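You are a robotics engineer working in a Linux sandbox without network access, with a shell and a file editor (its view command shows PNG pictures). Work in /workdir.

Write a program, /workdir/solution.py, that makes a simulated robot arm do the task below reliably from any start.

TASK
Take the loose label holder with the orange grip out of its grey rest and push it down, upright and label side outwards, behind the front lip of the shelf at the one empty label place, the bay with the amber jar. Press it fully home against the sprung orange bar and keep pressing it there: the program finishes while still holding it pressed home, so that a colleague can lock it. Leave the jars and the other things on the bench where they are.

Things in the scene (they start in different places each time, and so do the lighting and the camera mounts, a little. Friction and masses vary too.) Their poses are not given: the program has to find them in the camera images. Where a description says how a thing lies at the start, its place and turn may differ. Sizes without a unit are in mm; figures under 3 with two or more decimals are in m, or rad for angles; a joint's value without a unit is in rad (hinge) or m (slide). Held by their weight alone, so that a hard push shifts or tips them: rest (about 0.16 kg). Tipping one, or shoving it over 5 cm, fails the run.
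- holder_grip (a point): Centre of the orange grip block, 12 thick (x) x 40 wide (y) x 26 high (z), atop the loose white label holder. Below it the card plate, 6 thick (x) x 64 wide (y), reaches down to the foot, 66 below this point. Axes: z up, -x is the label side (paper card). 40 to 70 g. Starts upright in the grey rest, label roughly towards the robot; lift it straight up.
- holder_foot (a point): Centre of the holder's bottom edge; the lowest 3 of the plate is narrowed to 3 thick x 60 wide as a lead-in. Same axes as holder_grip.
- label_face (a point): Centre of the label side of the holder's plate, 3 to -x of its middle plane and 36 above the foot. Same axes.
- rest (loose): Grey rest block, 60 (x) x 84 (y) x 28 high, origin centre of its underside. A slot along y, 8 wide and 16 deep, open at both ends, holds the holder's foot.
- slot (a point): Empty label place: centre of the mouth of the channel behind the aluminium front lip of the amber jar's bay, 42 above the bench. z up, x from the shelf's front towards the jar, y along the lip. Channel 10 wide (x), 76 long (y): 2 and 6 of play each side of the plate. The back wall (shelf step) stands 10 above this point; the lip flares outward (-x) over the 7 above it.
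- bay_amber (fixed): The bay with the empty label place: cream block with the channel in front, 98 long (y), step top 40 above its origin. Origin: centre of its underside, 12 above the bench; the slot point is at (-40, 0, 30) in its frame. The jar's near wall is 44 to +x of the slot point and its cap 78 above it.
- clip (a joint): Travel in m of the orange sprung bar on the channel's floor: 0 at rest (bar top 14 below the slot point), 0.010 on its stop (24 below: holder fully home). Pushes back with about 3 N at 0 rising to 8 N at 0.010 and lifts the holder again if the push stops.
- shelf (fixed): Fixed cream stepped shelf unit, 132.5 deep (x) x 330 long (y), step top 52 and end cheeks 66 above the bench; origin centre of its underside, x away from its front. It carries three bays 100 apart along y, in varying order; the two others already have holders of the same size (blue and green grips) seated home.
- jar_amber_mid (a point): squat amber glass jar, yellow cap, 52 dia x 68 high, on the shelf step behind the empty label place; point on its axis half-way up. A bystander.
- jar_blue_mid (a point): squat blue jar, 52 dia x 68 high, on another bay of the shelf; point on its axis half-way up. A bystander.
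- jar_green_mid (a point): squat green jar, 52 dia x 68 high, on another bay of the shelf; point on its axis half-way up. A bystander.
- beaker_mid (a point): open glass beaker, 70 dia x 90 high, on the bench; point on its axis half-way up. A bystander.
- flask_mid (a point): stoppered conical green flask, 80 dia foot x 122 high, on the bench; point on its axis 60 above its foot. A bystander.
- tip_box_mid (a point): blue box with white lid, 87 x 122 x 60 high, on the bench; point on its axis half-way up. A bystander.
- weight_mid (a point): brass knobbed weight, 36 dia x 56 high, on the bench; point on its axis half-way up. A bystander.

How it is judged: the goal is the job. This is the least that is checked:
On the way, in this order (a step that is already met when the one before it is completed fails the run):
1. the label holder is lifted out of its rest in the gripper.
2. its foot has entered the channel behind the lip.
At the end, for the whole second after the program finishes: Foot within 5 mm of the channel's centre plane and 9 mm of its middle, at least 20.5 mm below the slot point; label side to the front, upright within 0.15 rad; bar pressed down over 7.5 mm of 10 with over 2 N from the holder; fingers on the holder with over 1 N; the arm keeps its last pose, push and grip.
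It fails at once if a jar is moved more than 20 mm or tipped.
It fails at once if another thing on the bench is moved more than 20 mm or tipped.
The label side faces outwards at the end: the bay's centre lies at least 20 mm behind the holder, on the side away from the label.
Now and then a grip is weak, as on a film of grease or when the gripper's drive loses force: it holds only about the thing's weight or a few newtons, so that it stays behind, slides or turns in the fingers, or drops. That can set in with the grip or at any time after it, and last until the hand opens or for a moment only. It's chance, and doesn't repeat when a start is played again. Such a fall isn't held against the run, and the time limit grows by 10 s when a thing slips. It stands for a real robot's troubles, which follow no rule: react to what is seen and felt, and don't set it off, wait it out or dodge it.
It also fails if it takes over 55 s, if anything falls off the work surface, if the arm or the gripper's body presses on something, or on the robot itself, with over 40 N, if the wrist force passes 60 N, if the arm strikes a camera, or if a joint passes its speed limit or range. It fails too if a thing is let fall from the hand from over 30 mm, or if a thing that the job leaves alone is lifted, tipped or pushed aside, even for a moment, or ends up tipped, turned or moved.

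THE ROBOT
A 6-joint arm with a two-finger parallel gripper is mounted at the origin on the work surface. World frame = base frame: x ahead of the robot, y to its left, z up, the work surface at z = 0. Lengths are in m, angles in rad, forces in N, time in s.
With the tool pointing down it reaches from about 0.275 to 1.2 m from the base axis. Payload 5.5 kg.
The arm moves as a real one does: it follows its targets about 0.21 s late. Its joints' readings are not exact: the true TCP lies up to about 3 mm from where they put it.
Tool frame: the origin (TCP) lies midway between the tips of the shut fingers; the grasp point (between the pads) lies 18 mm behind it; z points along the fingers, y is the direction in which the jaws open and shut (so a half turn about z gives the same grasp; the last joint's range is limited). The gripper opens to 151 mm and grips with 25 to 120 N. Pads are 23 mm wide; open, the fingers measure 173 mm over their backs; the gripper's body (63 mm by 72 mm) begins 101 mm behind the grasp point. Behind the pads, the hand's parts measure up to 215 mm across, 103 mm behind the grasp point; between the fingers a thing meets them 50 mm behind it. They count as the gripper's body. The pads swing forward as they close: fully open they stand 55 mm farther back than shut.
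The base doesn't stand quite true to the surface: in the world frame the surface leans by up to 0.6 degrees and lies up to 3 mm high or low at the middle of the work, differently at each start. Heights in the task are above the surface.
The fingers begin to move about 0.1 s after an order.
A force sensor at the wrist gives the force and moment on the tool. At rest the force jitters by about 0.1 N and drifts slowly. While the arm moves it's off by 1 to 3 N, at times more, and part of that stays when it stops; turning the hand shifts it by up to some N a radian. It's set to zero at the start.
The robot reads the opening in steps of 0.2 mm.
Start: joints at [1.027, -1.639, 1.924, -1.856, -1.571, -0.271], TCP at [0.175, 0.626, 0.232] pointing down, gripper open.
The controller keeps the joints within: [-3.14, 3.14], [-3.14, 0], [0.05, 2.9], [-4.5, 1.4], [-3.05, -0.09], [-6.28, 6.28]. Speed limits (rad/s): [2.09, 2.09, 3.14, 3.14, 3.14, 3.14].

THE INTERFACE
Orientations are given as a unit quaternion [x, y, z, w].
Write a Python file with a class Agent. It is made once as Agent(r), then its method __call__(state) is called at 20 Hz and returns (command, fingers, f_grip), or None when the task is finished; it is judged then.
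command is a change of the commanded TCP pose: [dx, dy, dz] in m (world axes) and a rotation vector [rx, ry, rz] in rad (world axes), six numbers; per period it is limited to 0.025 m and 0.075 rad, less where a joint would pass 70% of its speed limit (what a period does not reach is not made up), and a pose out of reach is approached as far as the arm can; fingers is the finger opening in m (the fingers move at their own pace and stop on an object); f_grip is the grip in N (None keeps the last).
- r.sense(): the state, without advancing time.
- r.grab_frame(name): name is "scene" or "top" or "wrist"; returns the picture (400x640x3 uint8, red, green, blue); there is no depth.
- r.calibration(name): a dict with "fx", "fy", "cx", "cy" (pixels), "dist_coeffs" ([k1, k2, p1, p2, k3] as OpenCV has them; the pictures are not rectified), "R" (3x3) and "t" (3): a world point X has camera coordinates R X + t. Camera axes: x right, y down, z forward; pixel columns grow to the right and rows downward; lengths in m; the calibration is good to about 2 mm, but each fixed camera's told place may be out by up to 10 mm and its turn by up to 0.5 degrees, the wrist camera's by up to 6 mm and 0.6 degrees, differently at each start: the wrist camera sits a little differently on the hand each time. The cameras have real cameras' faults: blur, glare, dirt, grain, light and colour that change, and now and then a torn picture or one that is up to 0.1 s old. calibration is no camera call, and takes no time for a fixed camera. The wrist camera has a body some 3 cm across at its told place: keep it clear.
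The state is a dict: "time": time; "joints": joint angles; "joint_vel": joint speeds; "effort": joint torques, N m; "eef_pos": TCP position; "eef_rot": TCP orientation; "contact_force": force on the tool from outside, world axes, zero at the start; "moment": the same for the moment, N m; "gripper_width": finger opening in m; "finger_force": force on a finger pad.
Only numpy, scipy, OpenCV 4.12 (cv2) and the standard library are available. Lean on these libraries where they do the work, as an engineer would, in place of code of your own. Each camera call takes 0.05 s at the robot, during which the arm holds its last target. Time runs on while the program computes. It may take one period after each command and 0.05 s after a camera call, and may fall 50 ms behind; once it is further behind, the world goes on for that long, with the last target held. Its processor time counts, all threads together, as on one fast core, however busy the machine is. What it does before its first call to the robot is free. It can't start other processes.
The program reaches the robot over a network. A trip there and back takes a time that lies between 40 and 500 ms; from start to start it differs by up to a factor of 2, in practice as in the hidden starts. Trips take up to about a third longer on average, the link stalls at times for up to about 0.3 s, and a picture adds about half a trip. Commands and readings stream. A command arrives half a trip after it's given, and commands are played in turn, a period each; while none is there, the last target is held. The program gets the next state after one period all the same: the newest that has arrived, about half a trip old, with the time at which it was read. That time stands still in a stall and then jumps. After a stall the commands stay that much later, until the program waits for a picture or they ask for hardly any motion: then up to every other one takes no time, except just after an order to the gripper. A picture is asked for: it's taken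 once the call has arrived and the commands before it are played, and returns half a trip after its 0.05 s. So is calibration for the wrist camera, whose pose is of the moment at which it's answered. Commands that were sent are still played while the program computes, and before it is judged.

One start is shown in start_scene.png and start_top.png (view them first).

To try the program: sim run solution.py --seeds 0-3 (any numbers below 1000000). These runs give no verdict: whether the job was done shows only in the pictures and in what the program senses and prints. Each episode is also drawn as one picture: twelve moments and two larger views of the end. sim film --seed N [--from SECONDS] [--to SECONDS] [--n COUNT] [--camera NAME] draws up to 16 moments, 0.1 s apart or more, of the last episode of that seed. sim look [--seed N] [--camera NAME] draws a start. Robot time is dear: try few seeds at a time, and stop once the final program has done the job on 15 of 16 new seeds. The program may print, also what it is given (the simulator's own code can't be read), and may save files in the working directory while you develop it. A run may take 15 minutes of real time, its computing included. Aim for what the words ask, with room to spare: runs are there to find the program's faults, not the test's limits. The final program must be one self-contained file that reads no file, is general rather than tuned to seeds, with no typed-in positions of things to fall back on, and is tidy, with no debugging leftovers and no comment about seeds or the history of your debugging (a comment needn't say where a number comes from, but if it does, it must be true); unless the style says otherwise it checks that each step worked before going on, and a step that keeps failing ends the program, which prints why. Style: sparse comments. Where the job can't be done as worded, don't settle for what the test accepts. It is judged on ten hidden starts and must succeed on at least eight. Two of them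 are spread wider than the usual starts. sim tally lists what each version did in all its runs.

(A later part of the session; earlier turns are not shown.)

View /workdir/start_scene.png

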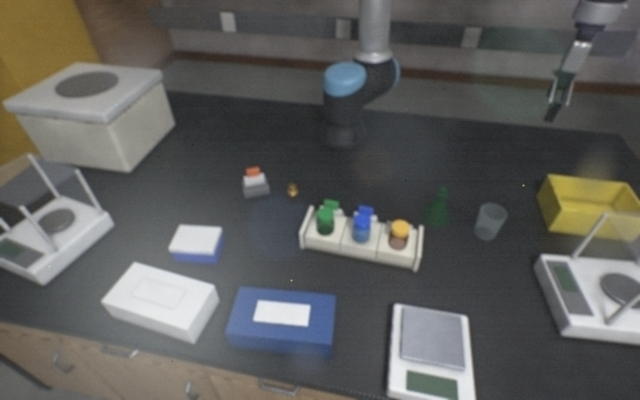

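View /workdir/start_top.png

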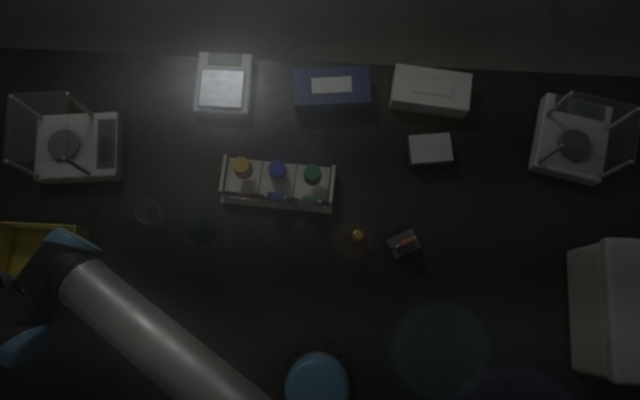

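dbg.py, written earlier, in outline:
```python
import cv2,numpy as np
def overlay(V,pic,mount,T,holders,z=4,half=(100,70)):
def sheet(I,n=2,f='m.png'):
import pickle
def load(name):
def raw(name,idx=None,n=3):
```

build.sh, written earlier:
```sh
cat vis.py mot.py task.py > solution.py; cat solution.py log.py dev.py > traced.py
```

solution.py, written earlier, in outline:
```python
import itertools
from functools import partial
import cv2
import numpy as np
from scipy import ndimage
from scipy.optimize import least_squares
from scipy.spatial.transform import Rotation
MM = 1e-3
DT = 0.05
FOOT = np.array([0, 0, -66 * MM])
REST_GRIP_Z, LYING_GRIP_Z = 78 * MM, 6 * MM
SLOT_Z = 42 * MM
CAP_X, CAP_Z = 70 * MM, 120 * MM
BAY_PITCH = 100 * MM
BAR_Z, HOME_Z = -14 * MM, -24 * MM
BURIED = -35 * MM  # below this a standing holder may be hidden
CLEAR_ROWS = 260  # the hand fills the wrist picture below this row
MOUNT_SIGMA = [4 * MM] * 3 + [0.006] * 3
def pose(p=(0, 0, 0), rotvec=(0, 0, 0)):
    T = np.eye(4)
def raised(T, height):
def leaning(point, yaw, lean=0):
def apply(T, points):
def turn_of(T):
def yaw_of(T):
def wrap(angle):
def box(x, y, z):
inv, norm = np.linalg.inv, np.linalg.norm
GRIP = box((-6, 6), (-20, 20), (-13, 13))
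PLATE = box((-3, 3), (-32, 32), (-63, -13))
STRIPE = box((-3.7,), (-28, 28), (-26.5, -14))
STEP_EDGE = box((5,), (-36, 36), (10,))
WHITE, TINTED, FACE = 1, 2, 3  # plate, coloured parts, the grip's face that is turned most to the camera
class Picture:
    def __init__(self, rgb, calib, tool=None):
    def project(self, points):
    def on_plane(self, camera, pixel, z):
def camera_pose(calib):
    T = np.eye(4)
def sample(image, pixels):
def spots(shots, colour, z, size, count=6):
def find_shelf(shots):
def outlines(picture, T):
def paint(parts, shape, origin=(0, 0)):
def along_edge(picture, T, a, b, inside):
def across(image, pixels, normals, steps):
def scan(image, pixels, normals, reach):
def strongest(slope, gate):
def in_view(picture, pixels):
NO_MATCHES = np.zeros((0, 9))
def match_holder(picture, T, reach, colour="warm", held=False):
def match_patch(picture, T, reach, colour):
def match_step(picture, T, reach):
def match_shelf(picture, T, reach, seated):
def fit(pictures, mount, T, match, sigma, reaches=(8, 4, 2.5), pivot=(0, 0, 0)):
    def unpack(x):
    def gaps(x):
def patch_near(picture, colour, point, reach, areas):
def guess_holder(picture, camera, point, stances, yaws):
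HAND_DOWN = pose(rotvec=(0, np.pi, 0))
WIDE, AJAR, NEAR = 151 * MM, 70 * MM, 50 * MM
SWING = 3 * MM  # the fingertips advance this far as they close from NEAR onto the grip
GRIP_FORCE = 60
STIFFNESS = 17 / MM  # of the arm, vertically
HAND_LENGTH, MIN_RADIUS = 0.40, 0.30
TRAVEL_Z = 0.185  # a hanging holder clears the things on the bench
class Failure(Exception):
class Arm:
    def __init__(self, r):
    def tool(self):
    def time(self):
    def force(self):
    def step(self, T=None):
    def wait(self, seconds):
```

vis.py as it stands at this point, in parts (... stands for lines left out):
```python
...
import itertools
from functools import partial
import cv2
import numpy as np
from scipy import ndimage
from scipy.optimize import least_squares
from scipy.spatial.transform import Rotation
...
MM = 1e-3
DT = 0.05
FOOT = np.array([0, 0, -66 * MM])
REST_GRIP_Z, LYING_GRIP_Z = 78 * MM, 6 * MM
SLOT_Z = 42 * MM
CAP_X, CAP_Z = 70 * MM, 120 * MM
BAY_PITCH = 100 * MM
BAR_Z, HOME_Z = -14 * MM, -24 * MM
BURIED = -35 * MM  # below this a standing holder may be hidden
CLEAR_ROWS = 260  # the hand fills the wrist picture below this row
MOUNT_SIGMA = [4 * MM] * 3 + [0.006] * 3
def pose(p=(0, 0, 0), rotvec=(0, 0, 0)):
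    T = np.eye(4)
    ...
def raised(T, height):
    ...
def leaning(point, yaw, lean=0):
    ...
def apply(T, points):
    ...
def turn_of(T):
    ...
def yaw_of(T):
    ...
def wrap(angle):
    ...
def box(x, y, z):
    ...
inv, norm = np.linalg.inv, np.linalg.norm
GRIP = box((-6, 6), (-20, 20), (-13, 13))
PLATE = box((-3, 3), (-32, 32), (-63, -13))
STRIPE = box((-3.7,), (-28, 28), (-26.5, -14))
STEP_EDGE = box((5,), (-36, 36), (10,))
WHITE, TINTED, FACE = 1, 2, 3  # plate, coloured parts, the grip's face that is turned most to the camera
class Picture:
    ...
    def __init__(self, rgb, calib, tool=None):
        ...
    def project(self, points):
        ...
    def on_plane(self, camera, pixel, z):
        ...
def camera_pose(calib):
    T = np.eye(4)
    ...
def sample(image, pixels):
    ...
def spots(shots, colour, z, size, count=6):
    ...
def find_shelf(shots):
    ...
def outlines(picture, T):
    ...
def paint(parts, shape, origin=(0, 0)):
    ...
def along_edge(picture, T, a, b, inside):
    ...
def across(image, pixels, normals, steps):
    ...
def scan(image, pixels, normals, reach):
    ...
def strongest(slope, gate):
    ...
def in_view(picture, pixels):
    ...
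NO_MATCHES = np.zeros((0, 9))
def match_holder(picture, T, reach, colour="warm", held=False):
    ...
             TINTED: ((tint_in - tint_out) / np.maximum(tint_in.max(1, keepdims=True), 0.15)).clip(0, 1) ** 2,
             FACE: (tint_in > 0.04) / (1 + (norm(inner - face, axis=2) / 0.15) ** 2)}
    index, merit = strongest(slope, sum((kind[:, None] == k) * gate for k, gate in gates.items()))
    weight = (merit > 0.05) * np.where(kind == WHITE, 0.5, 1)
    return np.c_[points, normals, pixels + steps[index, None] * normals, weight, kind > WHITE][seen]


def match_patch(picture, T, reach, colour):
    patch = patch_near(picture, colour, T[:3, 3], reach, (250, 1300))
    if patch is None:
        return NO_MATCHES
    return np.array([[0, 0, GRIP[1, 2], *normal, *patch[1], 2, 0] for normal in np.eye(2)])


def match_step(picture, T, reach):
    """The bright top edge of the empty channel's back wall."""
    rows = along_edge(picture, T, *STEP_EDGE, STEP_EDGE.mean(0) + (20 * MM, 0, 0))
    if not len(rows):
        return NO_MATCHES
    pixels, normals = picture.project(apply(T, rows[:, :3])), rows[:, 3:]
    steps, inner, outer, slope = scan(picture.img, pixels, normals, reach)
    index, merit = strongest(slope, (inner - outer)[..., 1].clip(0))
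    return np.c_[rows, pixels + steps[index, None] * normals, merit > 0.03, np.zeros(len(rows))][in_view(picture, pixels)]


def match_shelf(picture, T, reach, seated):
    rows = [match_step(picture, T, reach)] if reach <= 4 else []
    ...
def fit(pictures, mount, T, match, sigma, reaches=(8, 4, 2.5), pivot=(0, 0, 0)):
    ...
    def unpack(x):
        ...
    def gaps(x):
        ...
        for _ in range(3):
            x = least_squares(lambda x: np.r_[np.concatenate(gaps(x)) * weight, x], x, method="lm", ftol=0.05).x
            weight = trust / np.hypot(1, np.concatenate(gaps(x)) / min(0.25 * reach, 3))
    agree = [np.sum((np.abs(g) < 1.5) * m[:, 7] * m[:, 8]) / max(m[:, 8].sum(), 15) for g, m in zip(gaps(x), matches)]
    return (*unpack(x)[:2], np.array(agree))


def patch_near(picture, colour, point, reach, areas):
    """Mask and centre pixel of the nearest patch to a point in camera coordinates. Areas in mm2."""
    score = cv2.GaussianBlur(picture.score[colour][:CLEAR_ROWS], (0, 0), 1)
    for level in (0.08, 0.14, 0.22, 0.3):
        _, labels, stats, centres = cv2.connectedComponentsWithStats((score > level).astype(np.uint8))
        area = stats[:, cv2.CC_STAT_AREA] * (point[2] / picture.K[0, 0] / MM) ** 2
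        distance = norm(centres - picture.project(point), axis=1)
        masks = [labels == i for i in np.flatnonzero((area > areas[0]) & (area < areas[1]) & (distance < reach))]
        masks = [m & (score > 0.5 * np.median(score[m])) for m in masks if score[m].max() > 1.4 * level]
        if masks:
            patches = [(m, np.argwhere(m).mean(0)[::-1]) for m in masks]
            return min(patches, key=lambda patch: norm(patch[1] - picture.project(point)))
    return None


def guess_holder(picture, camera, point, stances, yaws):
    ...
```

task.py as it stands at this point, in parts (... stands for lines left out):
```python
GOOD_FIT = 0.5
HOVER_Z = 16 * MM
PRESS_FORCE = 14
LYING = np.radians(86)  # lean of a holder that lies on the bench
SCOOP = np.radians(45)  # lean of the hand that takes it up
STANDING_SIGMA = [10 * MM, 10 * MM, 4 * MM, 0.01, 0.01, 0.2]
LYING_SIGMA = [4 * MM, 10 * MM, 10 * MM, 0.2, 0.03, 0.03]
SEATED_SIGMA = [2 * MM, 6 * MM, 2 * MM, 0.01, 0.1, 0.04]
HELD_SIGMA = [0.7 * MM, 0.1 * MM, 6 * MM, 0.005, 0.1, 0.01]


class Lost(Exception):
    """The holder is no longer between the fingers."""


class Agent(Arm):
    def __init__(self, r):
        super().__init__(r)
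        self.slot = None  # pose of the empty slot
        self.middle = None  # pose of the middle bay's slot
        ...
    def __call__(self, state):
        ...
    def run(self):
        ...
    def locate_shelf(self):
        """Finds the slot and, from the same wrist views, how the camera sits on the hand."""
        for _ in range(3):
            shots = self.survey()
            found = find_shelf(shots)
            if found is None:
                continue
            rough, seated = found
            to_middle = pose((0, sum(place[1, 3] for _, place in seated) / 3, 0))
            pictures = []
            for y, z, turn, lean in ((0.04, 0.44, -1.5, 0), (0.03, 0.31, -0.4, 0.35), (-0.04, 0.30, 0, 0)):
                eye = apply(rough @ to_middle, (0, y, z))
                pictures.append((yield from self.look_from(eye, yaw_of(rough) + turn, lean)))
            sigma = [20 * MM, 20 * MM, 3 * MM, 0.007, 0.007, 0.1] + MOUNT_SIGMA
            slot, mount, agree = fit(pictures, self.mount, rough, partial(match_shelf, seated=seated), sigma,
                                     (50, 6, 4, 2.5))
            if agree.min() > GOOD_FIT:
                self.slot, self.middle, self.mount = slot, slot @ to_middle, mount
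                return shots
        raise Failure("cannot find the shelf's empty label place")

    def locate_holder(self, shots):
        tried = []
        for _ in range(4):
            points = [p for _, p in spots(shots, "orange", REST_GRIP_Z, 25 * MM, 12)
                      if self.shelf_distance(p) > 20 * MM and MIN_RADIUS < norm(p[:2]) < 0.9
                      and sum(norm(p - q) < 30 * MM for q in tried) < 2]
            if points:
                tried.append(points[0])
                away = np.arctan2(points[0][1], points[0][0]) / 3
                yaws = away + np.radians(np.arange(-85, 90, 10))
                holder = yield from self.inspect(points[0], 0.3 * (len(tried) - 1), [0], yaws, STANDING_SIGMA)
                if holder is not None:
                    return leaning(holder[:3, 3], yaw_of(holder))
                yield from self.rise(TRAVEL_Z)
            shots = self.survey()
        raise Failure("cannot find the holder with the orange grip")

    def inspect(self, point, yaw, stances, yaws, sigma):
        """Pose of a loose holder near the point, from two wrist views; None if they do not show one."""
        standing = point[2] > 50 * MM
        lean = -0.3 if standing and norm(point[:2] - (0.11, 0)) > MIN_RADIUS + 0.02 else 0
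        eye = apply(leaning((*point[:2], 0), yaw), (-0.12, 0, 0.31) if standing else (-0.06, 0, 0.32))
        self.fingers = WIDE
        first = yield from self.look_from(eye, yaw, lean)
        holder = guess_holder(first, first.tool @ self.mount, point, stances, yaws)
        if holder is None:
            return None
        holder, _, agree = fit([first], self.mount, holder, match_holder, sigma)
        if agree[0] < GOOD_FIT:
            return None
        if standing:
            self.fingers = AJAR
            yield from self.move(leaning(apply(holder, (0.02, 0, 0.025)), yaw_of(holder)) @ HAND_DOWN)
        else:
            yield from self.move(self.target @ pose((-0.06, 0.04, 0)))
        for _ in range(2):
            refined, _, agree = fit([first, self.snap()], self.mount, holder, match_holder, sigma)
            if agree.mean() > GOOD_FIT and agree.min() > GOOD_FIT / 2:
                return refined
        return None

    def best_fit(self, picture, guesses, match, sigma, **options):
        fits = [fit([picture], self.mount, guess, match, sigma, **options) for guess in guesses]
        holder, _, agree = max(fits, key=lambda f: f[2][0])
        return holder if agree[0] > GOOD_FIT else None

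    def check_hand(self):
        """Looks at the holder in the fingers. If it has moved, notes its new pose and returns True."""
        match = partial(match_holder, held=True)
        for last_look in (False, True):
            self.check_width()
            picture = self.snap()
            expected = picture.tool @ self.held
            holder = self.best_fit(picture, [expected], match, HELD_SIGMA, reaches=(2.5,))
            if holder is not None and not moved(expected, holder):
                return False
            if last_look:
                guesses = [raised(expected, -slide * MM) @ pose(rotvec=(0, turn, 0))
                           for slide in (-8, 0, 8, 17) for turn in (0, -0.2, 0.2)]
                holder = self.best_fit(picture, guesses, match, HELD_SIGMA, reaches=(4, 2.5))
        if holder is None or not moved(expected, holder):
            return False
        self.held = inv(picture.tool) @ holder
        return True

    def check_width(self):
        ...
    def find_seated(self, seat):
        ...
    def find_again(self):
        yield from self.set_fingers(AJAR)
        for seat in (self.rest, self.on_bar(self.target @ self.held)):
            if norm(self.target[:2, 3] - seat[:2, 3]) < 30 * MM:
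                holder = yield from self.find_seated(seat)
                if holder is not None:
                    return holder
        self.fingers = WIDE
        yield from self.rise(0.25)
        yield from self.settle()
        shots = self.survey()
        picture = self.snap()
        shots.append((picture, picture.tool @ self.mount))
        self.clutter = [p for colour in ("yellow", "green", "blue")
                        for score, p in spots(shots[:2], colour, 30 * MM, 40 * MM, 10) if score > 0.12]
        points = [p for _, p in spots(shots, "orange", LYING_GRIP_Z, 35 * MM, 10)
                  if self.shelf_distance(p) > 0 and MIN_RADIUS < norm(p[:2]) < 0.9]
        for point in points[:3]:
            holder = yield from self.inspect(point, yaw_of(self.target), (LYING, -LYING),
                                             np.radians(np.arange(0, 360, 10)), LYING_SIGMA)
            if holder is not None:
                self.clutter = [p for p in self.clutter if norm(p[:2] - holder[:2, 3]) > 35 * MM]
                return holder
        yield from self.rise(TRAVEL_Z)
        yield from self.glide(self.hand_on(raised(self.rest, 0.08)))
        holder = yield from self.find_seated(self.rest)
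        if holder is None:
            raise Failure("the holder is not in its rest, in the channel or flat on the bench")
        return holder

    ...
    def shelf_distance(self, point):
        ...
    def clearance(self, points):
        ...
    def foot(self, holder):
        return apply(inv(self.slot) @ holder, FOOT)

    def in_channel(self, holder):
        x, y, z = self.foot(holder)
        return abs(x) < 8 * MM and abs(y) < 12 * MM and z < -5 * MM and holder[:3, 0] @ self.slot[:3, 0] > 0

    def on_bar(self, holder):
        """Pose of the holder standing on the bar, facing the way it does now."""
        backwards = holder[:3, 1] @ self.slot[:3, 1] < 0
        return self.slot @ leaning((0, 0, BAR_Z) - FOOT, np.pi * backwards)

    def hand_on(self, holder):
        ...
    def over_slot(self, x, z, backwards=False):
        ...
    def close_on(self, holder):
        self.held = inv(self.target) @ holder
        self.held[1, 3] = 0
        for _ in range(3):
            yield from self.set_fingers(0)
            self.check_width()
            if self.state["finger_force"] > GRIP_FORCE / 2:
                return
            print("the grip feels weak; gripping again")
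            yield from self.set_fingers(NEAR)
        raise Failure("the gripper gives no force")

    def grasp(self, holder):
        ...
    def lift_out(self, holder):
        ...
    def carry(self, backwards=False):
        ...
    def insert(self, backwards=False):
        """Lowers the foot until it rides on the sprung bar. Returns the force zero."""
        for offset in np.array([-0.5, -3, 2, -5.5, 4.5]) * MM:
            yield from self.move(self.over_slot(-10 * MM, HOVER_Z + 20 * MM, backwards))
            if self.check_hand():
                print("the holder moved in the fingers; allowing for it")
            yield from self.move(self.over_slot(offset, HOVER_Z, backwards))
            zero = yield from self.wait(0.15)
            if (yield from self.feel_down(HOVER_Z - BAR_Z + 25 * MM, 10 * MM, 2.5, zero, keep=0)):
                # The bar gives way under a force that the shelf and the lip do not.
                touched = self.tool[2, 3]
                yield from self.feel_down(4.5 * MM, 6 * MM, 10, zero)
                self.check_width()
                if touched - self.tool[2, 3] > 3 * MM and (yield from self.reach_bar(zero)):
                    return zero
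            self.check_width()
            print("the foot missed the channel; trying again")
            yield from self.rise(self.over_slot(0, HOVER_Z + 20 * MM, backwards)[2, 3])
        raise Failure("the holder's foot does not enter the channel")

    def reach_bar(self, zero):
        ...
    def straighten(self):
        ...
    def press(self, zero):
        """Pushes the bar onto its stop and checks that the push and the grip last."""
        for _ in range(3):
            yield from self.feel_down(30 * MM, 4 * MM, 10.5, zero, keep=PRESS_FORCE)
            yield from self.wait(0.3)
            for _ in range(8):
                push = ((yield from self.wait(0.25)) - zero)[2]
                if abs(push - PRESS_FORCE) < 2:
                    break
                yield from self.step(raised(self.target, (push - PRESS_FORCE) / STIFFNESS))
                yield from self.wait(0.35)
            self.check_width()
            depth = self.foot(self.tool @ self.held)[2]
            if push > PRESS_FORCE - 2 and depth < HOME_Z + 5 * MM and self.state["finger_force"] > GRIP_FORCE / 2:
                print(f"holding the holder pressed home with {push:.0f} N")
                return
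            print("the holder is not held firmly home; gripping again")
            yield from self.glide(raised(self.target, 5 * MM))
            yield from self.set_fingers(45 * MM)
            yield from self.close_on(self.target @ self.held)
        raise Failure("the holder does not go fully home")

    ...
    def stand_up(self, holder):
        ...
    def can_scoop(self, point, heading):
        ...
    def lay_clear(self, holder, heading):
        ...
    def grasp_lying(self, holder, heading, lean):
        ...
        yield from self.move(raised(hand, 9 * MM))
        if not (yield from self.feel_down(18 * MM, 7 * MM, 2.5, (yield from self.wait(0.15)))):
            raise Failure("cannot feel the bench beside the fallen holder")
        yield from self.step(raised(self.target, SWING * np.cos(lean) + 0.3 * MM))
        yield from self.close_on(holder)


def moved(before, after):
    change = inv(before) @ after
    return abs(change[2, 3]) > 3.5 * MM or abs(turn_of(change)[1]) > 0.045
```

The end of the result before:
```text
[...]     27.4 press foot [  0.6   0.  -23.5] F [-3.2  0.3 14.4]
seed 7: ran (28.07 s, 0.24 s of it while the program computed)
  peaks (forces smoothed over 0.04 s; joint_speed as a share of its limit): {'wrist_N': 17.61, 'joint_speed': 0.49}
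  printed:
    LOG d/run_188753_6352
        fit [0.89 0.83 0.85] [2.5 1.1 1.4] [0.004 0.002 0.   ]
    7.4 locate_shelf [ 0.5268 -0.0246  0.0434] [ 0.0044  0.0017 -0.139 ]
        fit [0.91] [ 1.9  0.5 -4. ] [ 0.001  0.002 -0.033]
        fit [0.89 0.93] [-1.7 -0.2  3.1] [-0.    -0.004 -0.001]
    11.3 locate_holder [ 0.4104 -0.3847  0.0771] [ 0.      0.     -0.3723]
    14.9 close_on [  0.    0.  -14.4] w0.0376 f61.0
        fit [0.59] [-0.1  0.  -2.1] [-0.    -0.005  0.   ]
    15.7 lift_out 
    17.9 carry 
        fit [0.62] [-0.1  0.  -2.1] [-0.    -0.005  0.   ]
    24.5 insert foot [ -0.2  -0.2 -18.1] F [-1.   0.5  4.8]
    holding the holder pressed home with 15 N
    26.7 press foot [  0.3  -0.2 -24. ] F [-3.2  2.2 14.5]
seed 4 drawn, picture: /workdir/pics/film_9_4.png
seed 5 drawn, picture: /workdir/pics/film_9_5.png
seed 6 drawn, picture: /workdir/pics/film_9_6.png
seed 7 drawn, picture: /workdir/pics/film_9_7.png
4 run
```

```bash
cd /workdir; python3 -c "
from dbg import *;raw('d/run_188753_9098')
import vis as V
P,m=pics(V,'d/run_188753_9098');print(V.spots(P[:2],'orange',.078,.025))"
```

View /workdir/m.png

View /workdir/pics/film_9_7.png

```text
[(np.float32(0.26848066), array([ 0.39 , -0.188,  0.078])), (np.float32(0.13791785), array([0.626, 0.188, 0.078])), (np.float32(0.10477371), array([ 0.654, -0.312,  0.078])), (np.float32(0.10385831), array([ 0.65 , -0.384,  0.078])), (np.float32(0.0995783), array([ 0.654, -0.352,  0.078])), (np.float32(0.093790695), array([0.562, 0.204, 0.078]))]
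```

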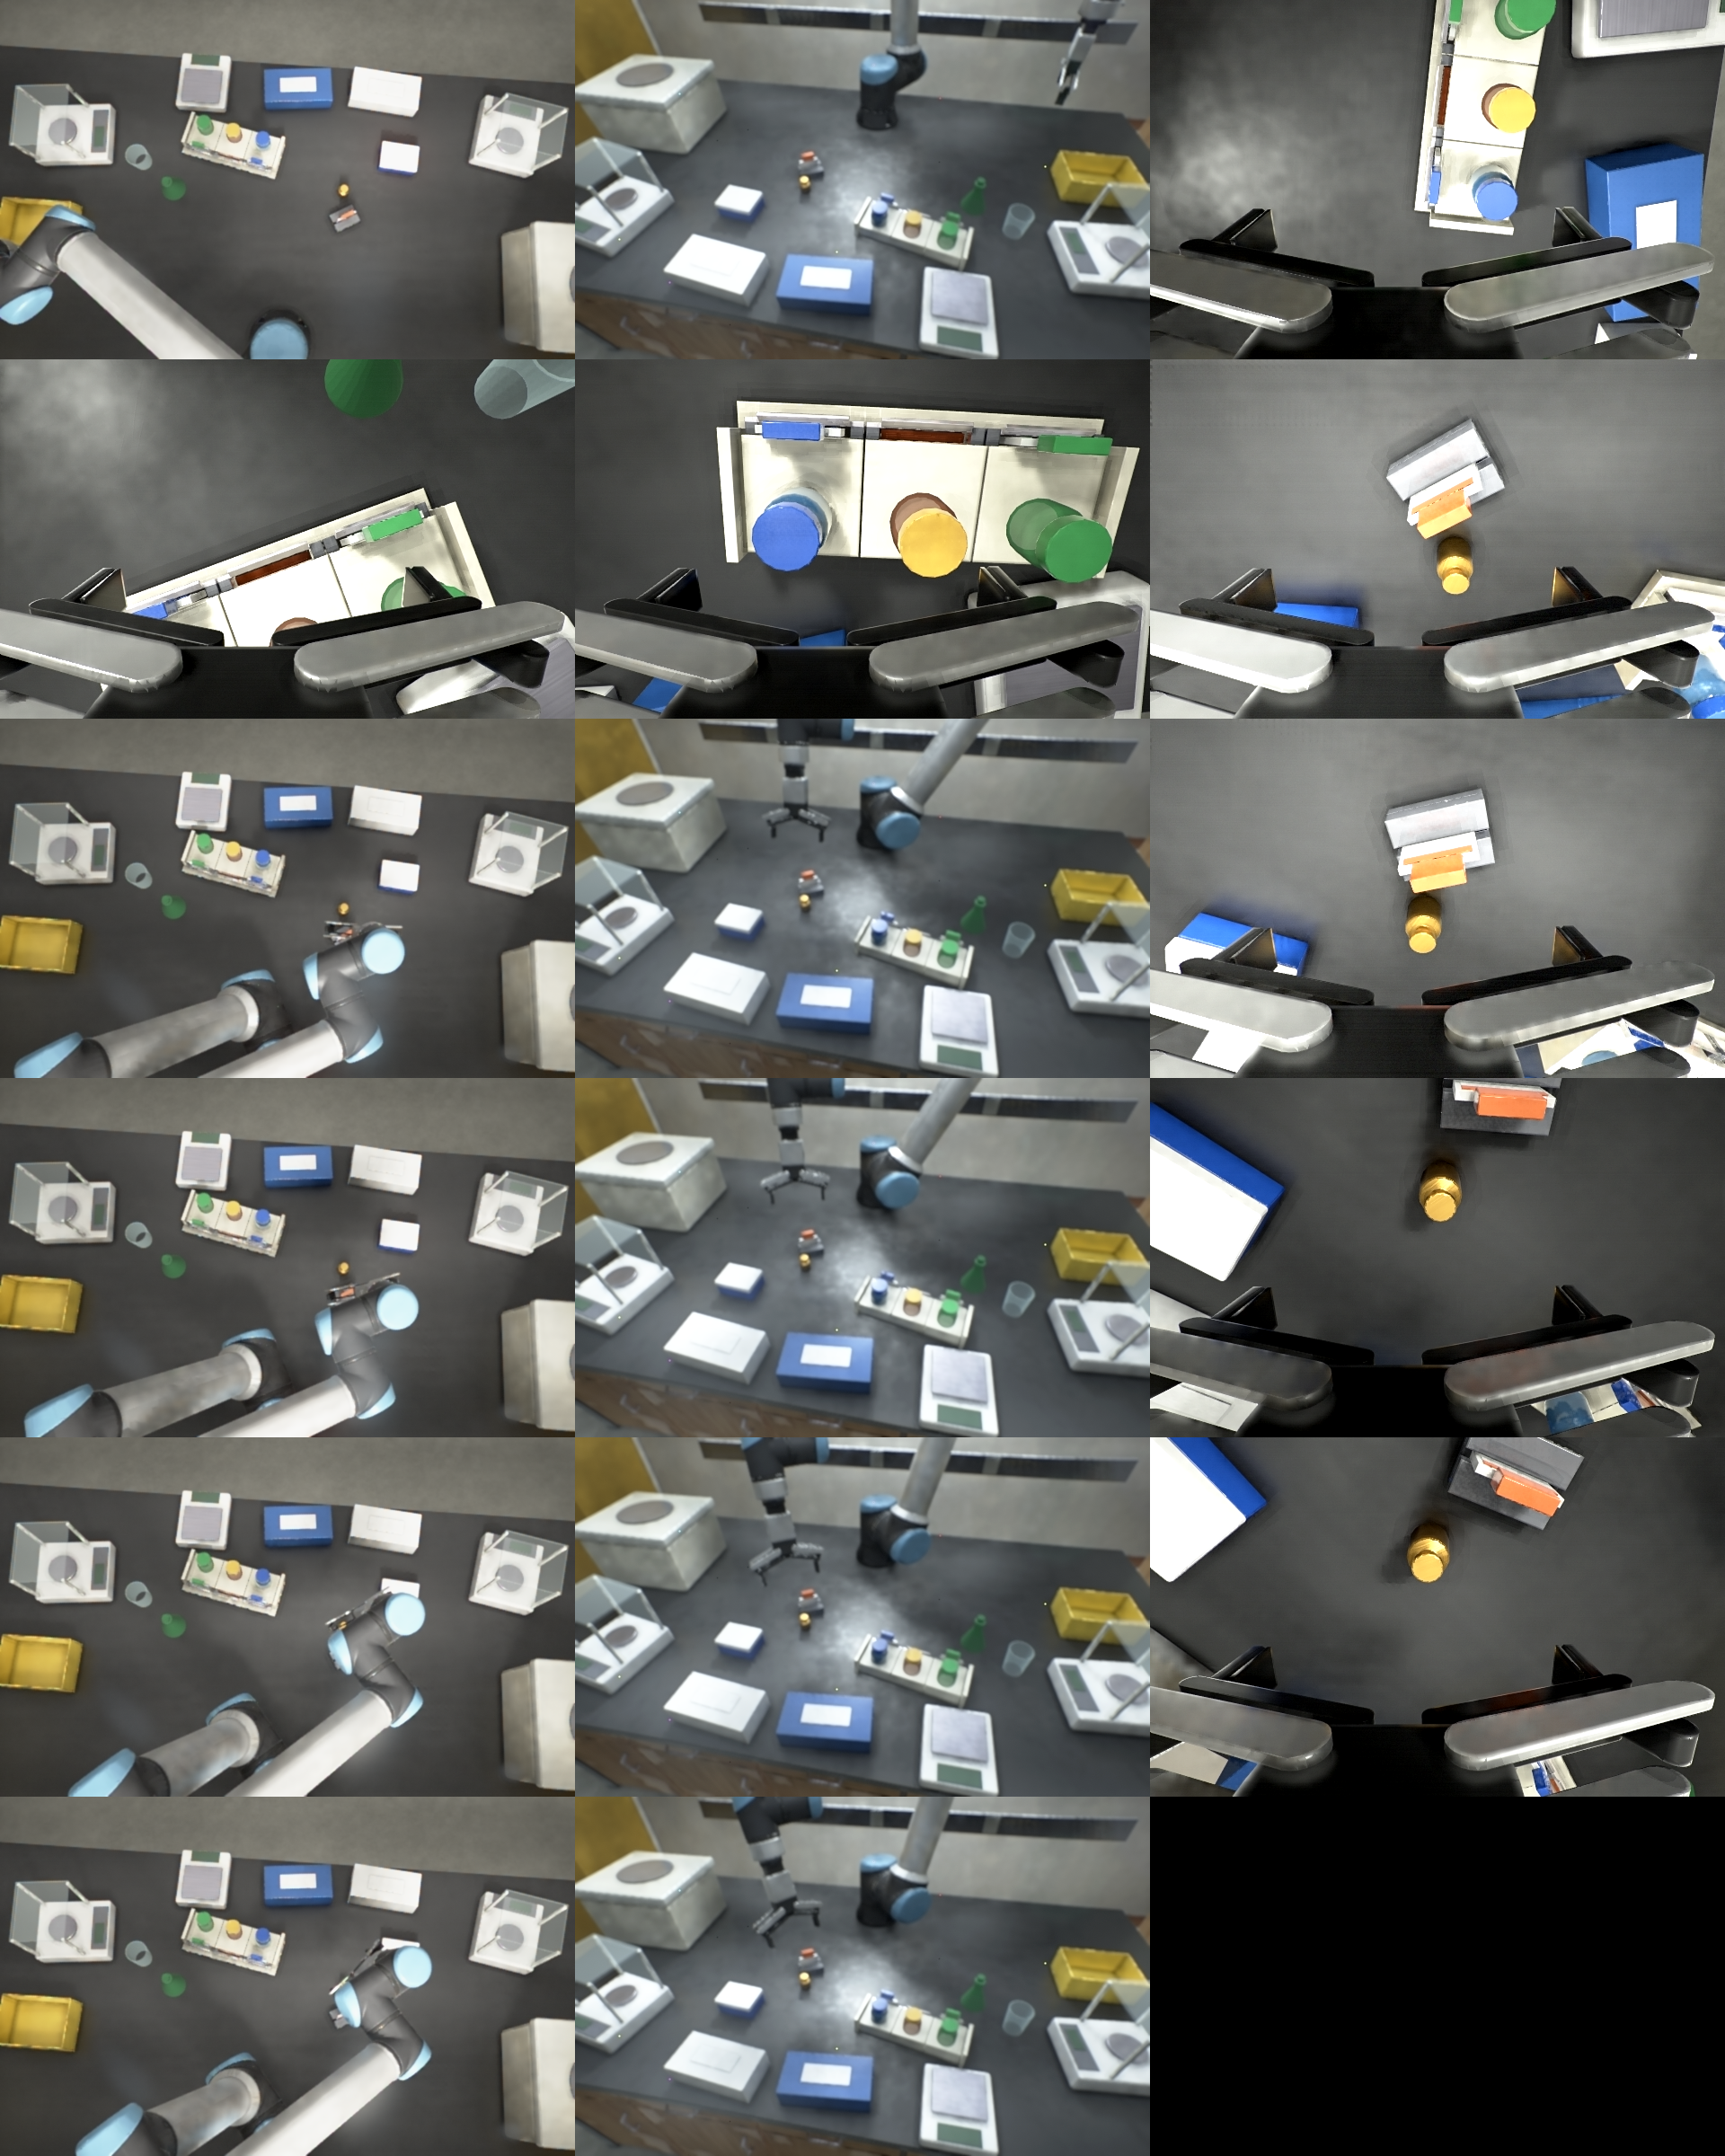

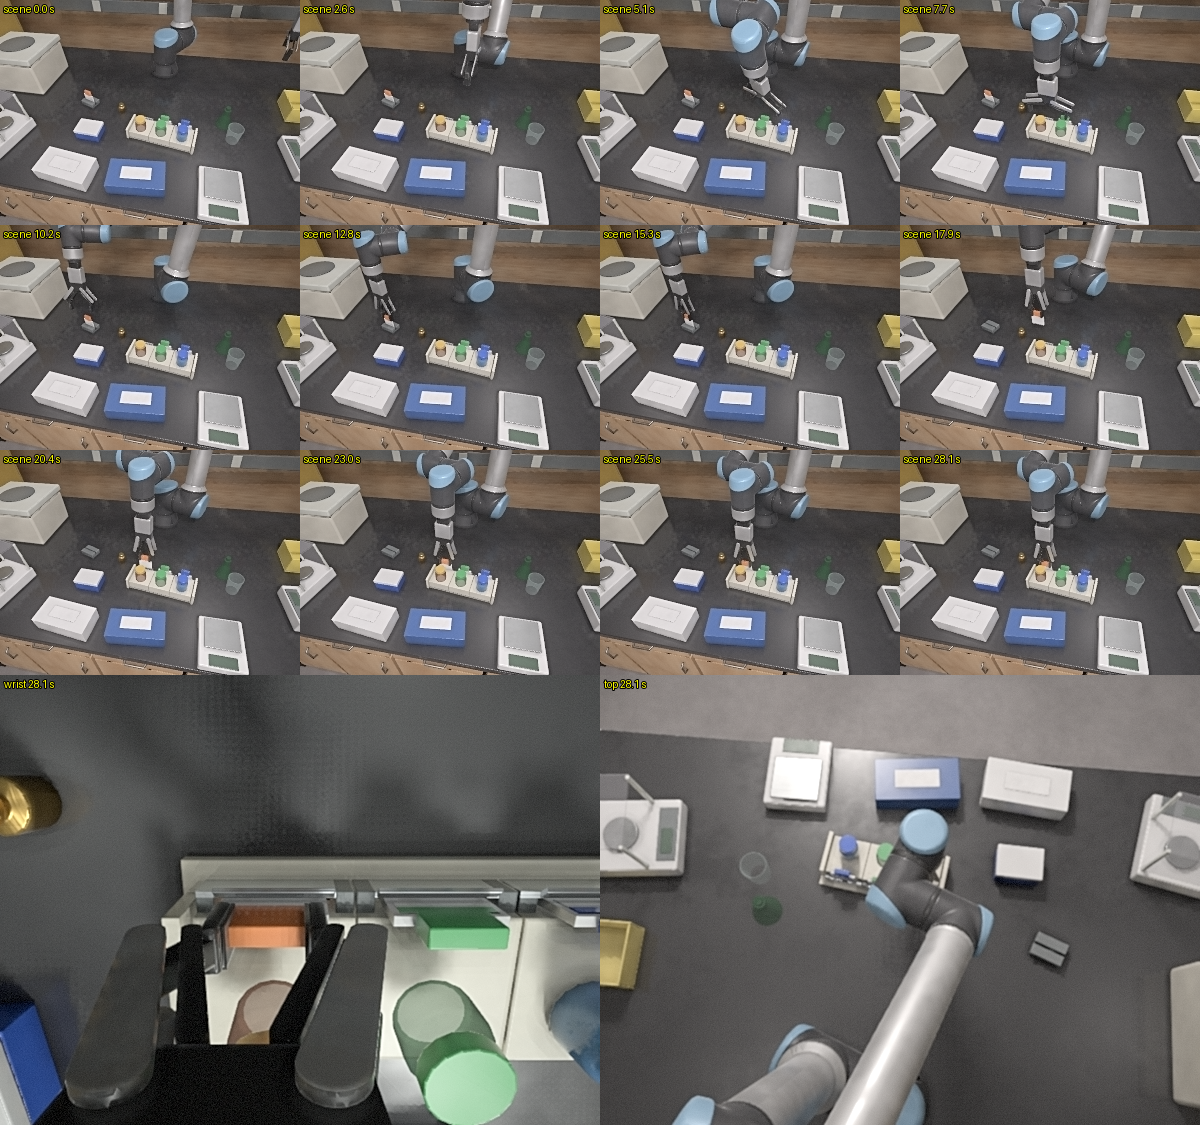

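```bash
cd /workdir; python3 - <<'E'
s=open('vis.py').read()
a=s.index("def patch_near(")
s=s[:a]+'''def guess_holder(picture, camera, point, stances, yaws, count=3):
    """The likeliest rough poses of the orange holder near a point, by template matching."""
    def halved(image):
        return cv2.resize(image.astype(np.float32), None, fx=0.5, fy=0.5, interpolation=cv2.INTER_AREA)

    half, reach = 64, 50
    to_camera = inv(camera)
    centre = picture.project(apply(to_camera, point))
    window = cv2.getRectSubPix(picture.score["warm"], (2 * (half + reach),) * 2, tuple(centre - 0.5))
    window = halved(window.clip(0, 0.3))
    guesses = []
    for stance, yaw in itertools.product(stances, yaws):
        labels = paint(outlines(picture, to_camera @ leaning(point, yaw, stance)), (2 * half,) * 2, centre - half)
        _, score, _, at = cv2.minMaxLoc(cv2.matchTemplate(window, halved(labels > WHITE), cv2.TM_CCOEFF_NORMED))
        T = leaning(picture.on_plane(camera, centre + 2 * np.array(at) - reach, point[2]), yaw, stance)
        plate = picture.project(apply(to_camera @ T, box((0,), (-22, 0, 22), (-35, -45, -55))))
        guesses.append((score + 0.2 * abs(stance) * sample(picture.img, plate[None]).min(2).clip(0, 1).mean(), T))
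    return [T for _, T in sorted(guesses, key=lambda guess: -guess[0])[:count]]
'''
a=s.index("def match_patch(");b=s.index("def match_step(")
s=s[:a]+'''def match_patch(picture, T, reach, colour):
    """Matches the top of a grip to the centre of the nearest patch of its colour and size."""
    top = np.array([0, 0, GRIP[1, 2]])
    point = apply(T, top)
    score = cv2.GaussianBlur(picture.score[colour][:CLEAR_ROWS], (0, 0), 1)
    for level in (0.22, 0.14, 0.08):
        _, _, stats, centres = cv2.connectedComponentsWithStats((score > level).astype(np.uint8))
        area = stats[:, cv2.CC_STAT_AREA] * (point[2] / picture.K[0, 0] / MM) ** 2
        distance = np.where((area > 300) & (area < 1300), norm(centres - picture.project(point), axis=1), np.inf)
        if distance.min() < reach:
            return np.array([[*top, *normal, *centres[distance.argmin()], 2, 0] for normal in np.eye(2)])
    return NO_MATCHES


'''+s[b:]
open('vis.py','w').write(s)

s=open('task.py').read()
s=s.replace("((0.04, 0.44, -1.5, 0), (0.03, 0.31, -0.4, 0.35), (-0.04, 0.30, 0, 0))","((0.07, 0.45, -1.5, 0), (0.03, 0.32, -0.3, 0.22), (-0.04, 0.30, 0, 0))")
s=s.replace('''        holder = guess_holder(first, first.tool @ self.mount, point, stances, yaws)
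        if holder is None:
            return None
        holder, _, agree = fit([first], self.mount, holder, match_holder, sigma)
        if agree[0] < GOOD_FIT:
            return None
''','''        guesses = guess_holder(first, first.tool @ self.mount, point, stances, yaws)
        holder = self.best_fit(first, guesses, match_holder, sigma)
        if holder is None:
            return None
''')
s=s.replace('''        fits = [fit([picture], self.mount, guess, match, sigma, **options) for guess in guesses]
        holder, _, agree = max(fits, key=lambda f: f[2][0])
        return holder if agree[0] > GOOD_FIT else None
''','''        best, to_beat = None, GOOD_FIT
        for guess in guesses:
            holder, _, (agree,) = fit([picture], self.mount, guess, match, sigma, **options)
            if agree > to_beat:
                best, to_beat = holder, agree + 0.04
            if agree > 0.9:
                break
        return best
''')
s=s.replace('''            if self.state["finger_force"] > GRIP_FORCE / 2:
                return
''','''            if self.state["finger_force"] > GRIP_FORCE / 2:
                picture = self.snap()
                seen = self.best_fit(picture, [picture.tool @ self.held], match_held, HELD_SIGMA, reaches=(2.5,))
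                if seen is not None:
                    self.held[:3, 3] = (inv(picture.tool) @ seen)[:3, 3]
                return
''')
s=s.replace("        match = partial(match_holder, held=True)\n","").replace("], match, HELD","], match_held, HELD").replace("guesses, match, HELD","guesses, match_held, HELD")
s=s.replace("0.1, 0.01]\n","0.1, 0.01]\nmatch_held = partial(match_holder, held=True)\n",1)
s=s.replace("> 3.5 * MM or","> 2.5 * MM or")
s=s.replace('''            yield from self.move(self.over_slot(offset, HOVER_Z, backwards))
            zero = yield from self.wait(0.15)
''','''            zero = yield from self.wait(0.1)
            yield from self.glide(self.over_slot(offset, HOVER_Z, backwards))
            yield from self.wait(0.25)
''')
s=s.replace('''            depth = self.foot(self.tool @ self.held)[2]
            if push > PRESS_FORCE - 2 and depth < HOME_Z + 5 * MM and''','''            home = self.at_home() or (self.check_hand() and self.at_home())
            if home and push > PRESS_FORCE - 2 and''')
s=s.replace('''    def on_bar(''','''    def at_home(self):
        return self.foot(self.tool @ self.held)[2] < HOME_Z + 4 * MM

    def on_bar(''')
s=s.replace('''                yield from self.rise(TRAVEL_Z)
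            shots = self.survey()
''','''                yield from self.rise(TRAVEL_Z)
            shots = shots + self.survey()
''')
open('task.py','w').write(s)
E
sh build.sh; cat > t5.py <<'E'
import solution as V,glob,time,sys
from solution import *
from dbg import *
np.set_printoptions(precision=4,suppress=True,linewidth=150)
for n in sorted(glob.glob('d/run_*pkl')):
    P,m0=pics(V,n);S,seated=find_shelf(P[:2])
    S1,m,q=fit(P[2:5],m0,S,partial(match_shelf,seated=seated),[.02,.02,.003,.007,.007,.1]+MOUNT_SIGMA,(50,6,4,2.5))
    sp=spots(P[:2],'orange',.078,.025);print(n,S1[:3,3],q,[round(float(s),2) for s,_ in sp]);t=time.time()
    for H in guess_holder(P[5],P[5].tool@m,sp[0][1],[0],np.radians(np.arange(-95,80,10))):
        H1,_,q=fit(P[5:6],m,H,match_holder,STANDING_SIGMA);print('   ',yaw_of(H).round(2),H1[:3,3],turn_of(H1),q,round(time.time()-t,3))
E
python3 t5.py
```

```text
d/run_188273355.pkl [0.5299 0.1104 0.0429] [0.9524 0.7706 0.8241] [0.27, 0.16, 0.15, 0.13, 0.12, 0.12]
    0.26 [ 0.3687 -0.3943  0.0749] [-0.0008  0.003   0.2021] [0.9314] 0.054
    0.09 [ 0.3688 -0.3943  0.0748] [-0.0007  0.0027  0.2033] [0.9216] 0.077
    0.44 [ 0.3688 -0.3943  0.0747] [-0.0006  0.003   0.2038] [0.9412] 0.1
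d/run_188753_3197.pkl [0.4714 0.1244 0.0436] [0.9639 0.8929 0.8125] [0.23, 0.14, 0.14, 0.13, 0.13, 0.12]
    -0.09 [ 0.3389 -0.3486  0.0795] [ 0.0011  0.0023 -0.0997] [0.9811] 0.038
    0.09 [ 0.339  -0.3486  0.0794] [ 0.0002  0.0024 -0.1002] [0.9907] 0.062
    -0.26 [ 0.3389 -0.3486  0.0795] [ 0.      0.0023 -0.1021] [0.9907] 0.087
d/run_188753_6068.pkl [0.6131 0.133  0.0409] [0.9625 1.     0.6148] [0.28, 0.12, 0.1, 0.1, 0.1, 0.1]
    -0.09 [ 0.417  -0.3751  0.0748] [-0.0012  0.0006 -0.0035] [0.9412] 0.052
    0.09 [ 0.4171 -0.3752  0.0746] [-0.0011  0.0006 -0.0021] [0.9412] 0.08
    -0.26 [ 0.4171 -0.3751  0.0746] [-0.0019  0.0006 -0.0043] [0.9608] 0.107
d/run_188753_6352.pkl [ 0.5269 -0.0246  0.0432] [0.8852 0.843  0.8611] [0.26, 0.14, 0.13, 0.11, 0.1, 0.09]
    -0.44 [ 0.4121 -0.3851  0.0739] [ 0.0014  0.0014 -0.3713] [0.9307] 0.041
    -0.26 [ 0.4121 -0.3851  0.074 ] [ 0.0015  0.0013 -0.3701] [0.9307] 0.067
    -0.61 [ 0.4121 -0.3851  0.0739] [ 0.0011  0.0011 -0.3723] [0.92] 0.094
d/run_188753_9098.pkl [0.5775 0.2162 0.0441] [0.8387 0.9275 0.7755] [0.27, 0.14, 0.1, 0.1, 0.1, 0.09]
    0.61 [ 0.4059 -0.1857  0.0786] [-0.0013  0.0027  0.5283] [0.9608] 0.043
    0.44 [ 0.4058 -0.1857  0.0788] [-0.0012  0.0021  0.5271] [0.9608] 0.066
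    0.79 [ 0.406  -0.1857  0.0786] [-0.0012  0.0029  0.5288] [0.9612] 0.091
d/run_a.pkl [0.5293 0.1104 0.0411] [0.9873 0.9191 0.9209] [0.27, 0.16, 0.15, 0.13, 0.12, 0.12]
    0.26 [ 0.3688 -0.3939  0.0757] [-0.0013  0.0023  0.206 ] [0.9524] 0.039
    0.09 [ 0.3689 -0.3939  0.0754] [-0.0015  0.0017  0.2039] [0.9619] 0.064
    0.44 [ 0.3689 -0.3938  0.0754] [-0.0016  0.0015  0.2063] [0.9333] 0.088
d/run_b.pkl [ 0.548  -0.1013  0.0399] [0.9483 0.8209 0.7848] [0.29, 0.15, 0.14, 0.14, 0.14, 0.13]
    0.26 [ 0.4736 -0.3829  0.073 ] [ 0.0002 -0.0033  0.1901] [0.9804] 0.039
    0.09 [ 0.4736 -0.3829  0.0731] [-0.0001 -0.0034  0.1921] [0.9706] 0.061
    0.44 [ 0.4736 -0.3829  0.073 ] [ 0.0001 -0.0032  0.1905] [0.9706] 0.086
```

```bash
cd /workdir; python3 - <<'E'
s=open('task.py').read()
s=s.replace("if agree.min() > GOOD_FIT:","if convincing(agree):").replace("if agree.mean() > GOOD_FIT and agree.min() > GOOD_FIT / 2:","if convincing(agree):")
a=s.index("\n\ndef moved(");mv=s[a:];s=s[:a]
s=s.replace("\n\nclass Lost(",mv+"\n\ndef convincing(agree):\n    return agree.mean() > 0.55 and agree.min() > 0.3\n\n\nclass Lost(")
open('task.py','w').write(s)
E
sh build.sh; sim run traced.py --seeds 4,8,9,10,11,12
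```

```text
seed 4: ran (27.44 s, 0.23 s of it while the program computed)
  peaks (forces smoothed over 0.04 s; joint_speed as a share of its limit): {'wrist_N': 17.35, 'joint_speed': 0.59}
  printed:
    LOG d/run_215480_9098
        fit [0.95 0.82 0.76] [4.7 8.  1.7] [-0.     0.012 -0.045]
    6.8 locate_shelf [0.5775 0.2158 0.0437] [ 0.0006  0.0116 -0.2071]
        fit [0.97] [-0.6 -0.4 -0.3] [-0.001  0.002  0.069]
        fit [0.94 0.95] [-2.3  1.5  4.4] [-0.002 -0.007  0.   ]
    10.7 locate_holder [ 0.4037 -0.1857  0.082 ] [0.     0.     0.5307]
        fit [0.94] [ 0.2 -0.  -1.8] [ 0.     0.001 -0.001]
    14.1 close_on [ -0.2  -0.  -11.9] w0.0376 f61.2
        fit [0.95] [ 0.3 -0.  -0.6] [ 0.     0.004 -0.001]
    14.9 lift_out 
    17.3 carry 
        fit [0.94] [ 0.3  0.  -0.5] [-0.     0.007  0.   ]
    23.7 insert foot [  0.2   0.1 -20.2] F [-1.2 -0.3  4.8]
    holding the holder pressed home with 13 N
    26.1 press foot [  0.7   0.2 -26.2] F [-2.7 -0.9 12.9]
seed 8: ran (28.22 s, 0.15 s of it while the program computed)
  peaks (forces smoothed over 0.04 s; joint_speed as a share of its limit): {'wrist_N': 18.25, 'joint_speed': 0.62}
  printed:
    LOG d/run_215480_5685
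        fit [0.97 0.78 0.78] [-6.8  4.2  0. ] [-0.001 -0.001  0.039]
    6.8 locate_shelf [0.459  0.2652 0.042 ] [-0.0007 -0.0011  0.1407]
        fit [0.91] [-0.3  1.   1. ] [0.003 0.004 0.023]
        fit [0.9  0.93] [-0.4 -0.1  0.8] [0.003 0.001 0.002]
    10.7 locate_holder [ 0.3589 -0.2588  0.0798] [ 0.      0.     -0.4445]
        fit [0.88] [ 0.   0.  -2.4] [-0.    -0.004  0.001]
    14.4 close_on [ -0.    0.  -12.5] w0.0376 f61.2
        fit [0.89] [ 0.1 -0.  -0.3] [-0.    -0.003  0.001]
    15.2 lift_out 
    17.9 carry 
        fit [0.94] [ 0.2  0.  -0.4] [-0.    -0.004  0.   ]
    24.4 insert foot [ -0.3   0.  -20.2] F [-0.7 -0.4  4.5]
    holding the holder pressed home with 15 N
    26.9 press foot [  0.3   0.1 -26.5] F [-3.2 -1.1 14.3]
seed 9: ran (27.92 s, 0.17 s of it while the program computed)
  peaks (forces smoothed over 0.04 s; joint_speed as a share of its limit): {'wrist_N': 19.74, 'joint_speed': 0.54}
  printed:
    LOG d/run_215480_2937
        fit [0.92 0.67 0.64] [-3.2 -1.2 -0.8] [-0.001  0.007  0.013]
    7.2 locate_shelf [0.5829 0.1006 0.0412] [-0.0017  0.0072  0.1353]
        fit [0.98] [0.1 0.7 0.7] [-0.003  0.007  0.082]
        fit [0.96 0.96] [-0.3  0.2  0.5] [-0.002  0.006 -0.001]
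    10.8 locate_holder [ 0.4009 -0.2818  0.0791] [ 0.      0.     -0.0338]
        fit [0.97] [ 0.2 -0.  -1.8] [ 0.     0.003 -0.001]
    14.2 close_on [ -0.2  -0.  -11.8] w0.0376 f61.0
        fit [0.94] [ 0.2 -0.  -0.5] [ 0.     0.002 -0.001]
    15.0 lift_out 
    17.3 carry 
        fit [0.94] [ 0.2 -0.  -0.5] [-0.     0.001  0.001]
    24.2 insert foot [  0.1  -0.  -21.7] F [-0.8  0.   4.6]
    holding the holder pressed home with 14 N
    26.5 press foot [  0.6  -0.1 -27.7] F [-3.1  0.6 13.6]
seed 10: ran (28.8 s, 0.22 s of it while the program computed)
  peaks (forces smoothed over 0.04 s; joint_speed as a share of its limit): {'wrist_N': 23.45, 'joint_speed': 0.57}
  printed:
    LOG d/run_215480_9042
        fit [1.   0.83 0.82] [-3.2 -2.7 -0.4] [-0.002  0.004  0.013]
    7.2 locate_shelf [0.5853 0.2331 0.0416] [-0.0018  0.0042 -0.1725]
        fit [1.] [0.6 0.8 0.1] [-0.001  0.006  0.056]
        fit [0.98 0.97] [-0.9  0.3  1.6] [-0.001  0.003  0.001]
    10.9 locate_holder [ 0.3861 -0.2643  0.0797] [0.     0.     0.1192]
        fit [0.94] [ 0.1  0.  -1.6] [-0.     0.008  0.   ]
    14.5 close_on [ -0.1   0.  -12.3] w0.0376 f61.2
        fit [0.95] [ 0.  0. -0.] [-0.     0.008  0.   ]
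    15.3 lift_out 
    18.0 carry 
        fit [0.86] [ 0.2 -0.  -1. ] [ 0.     0.005 -0.001]
    24.2 insert foot [ -0.2   0.1 -17.6] F [-1.1 -0.5  4.5]
    holding the holder pressed home with 13 N
    27.4 press foot [  0.6   0.3 -24.1] F [-1.8 -0.8 13. ]
seed 11: ran (29.17 s, 0.24 s of it while the program computed)
  peaks (forces smoothed over 0.04 s; joint_speed as a share of its limit): {'wrist_N': 22.2, 'joint_speed': 0.53}
  printed:
    LOG d/run_215510_5229
        fit [0.97 0.88 0.82] [-4.3  9.  -1.5] [ 0.002  0.002 -0.114]
    7.1 locate_shelf [ 0.4514 -0.0342  0.0405] [ 0.0025  0.0015 -0.2408]
        fit [0.94] [ 0.9 -0.4 -2.6] [-0.002 -0.003 -0.05 ]
        fit [0.95 0.9 ] [-0.8  0.7  1.6] [-0.004 -0.003  0.002]
    11.0 locate_holder [ 0.3799 -0.3623  0.0769] [0.    0.    0.478]
        fit [1.] [ 0.2 -0.   0.8] [-0.    -0.008  0.   ]
    14.6 close_on [ -0.2  -0.  -15. ] w0.0376 f61.2
        fit [1.] [ 0.2 -0.  -0.4] [ 0.    -0.008 -0.   ]
    15.4 lift_out 
    17.6 carry 
        fit [0.92] [ 0.2  0.  -0.8] [ 0.     0.002 -0.004]
        fit [0.94] [ 0.2 -0.  -0.8] [ 0.    -0.004 -0.002]
    24.2 insert foot [ -0.4  -0.1 -14.3] F [ 0.9 -0.2 -0. ]
    holding the holder pressed home with 15 N
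    27.8 press foot [  0.4  -0.2 -24.9] F [-2.8  2.1 14.9]
seed 12: ran (27.5 s, 0.28 s of it while the program computed)
  peaks (forces smoothed over 0.04 s; joint_speed as a share of its limit): {'wrist_N': 19.28, 'joint_speed': 0.6}
  printed:
    LOG d/run_215510_9216
        fit [0.95 0.93 0.94] [-2.4  0.9  1.5] [ 0.001  0.002 -0.023]
    6.8 locate_shelf [0.5225 0.2165 0.0435] [ 0.0012  0.0017 -0.1647]
        fit [0.95] [ 0.1  0.1 -1.5] [-0.001  0.004  0.05 ]
        fit [0.92 0.94] [-2.1  0.8  4.2] [ 0.    -0.003 -0.002]
    10.6 locate_holder [ 0.3958 -0.1998  0.0807] [0.     0.     0.3317]
        fit [0.88] [ 0.3 -0.  -1.4] [-0.     0.006  0.   ]
    14.2 close_on [ -0.3  -0.  -13. ] w0.0376 f61.1
        fit [0.87] [ 0.3 -0.  -0.6] [-0.     0.006  0.001]
    15.0 lift_out 
    17.4 carry 
        fit [1.] [ 0.   0.  -0.4] [ 0.    -0.001 -0.002]
    23.7 insert foot [ -0.2   0.  -20.2] F [-0.6 -0.5  4.4]
    holding the holder pressed home with 14 N
    26.1 press foot [  0.4   0.1 -26.5] F [-2.7 -0.9 13.6]
seed 4 drawn, picture: /workdir/pics/film_15_4.png
seed 8 drawn, picture: /workdir/pics/film_15_8.png
seed 9 drawn, picture: /workdir/pics/film_15_9.png
seed 10 drawn, picture: /workdir/pics/film_15_10.png
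seed 11 drawn, picture: /workdir/pics/film_15_11.png
seed 12 drawn, picture: /workdir/pics/film_15_12.png
6 run
```

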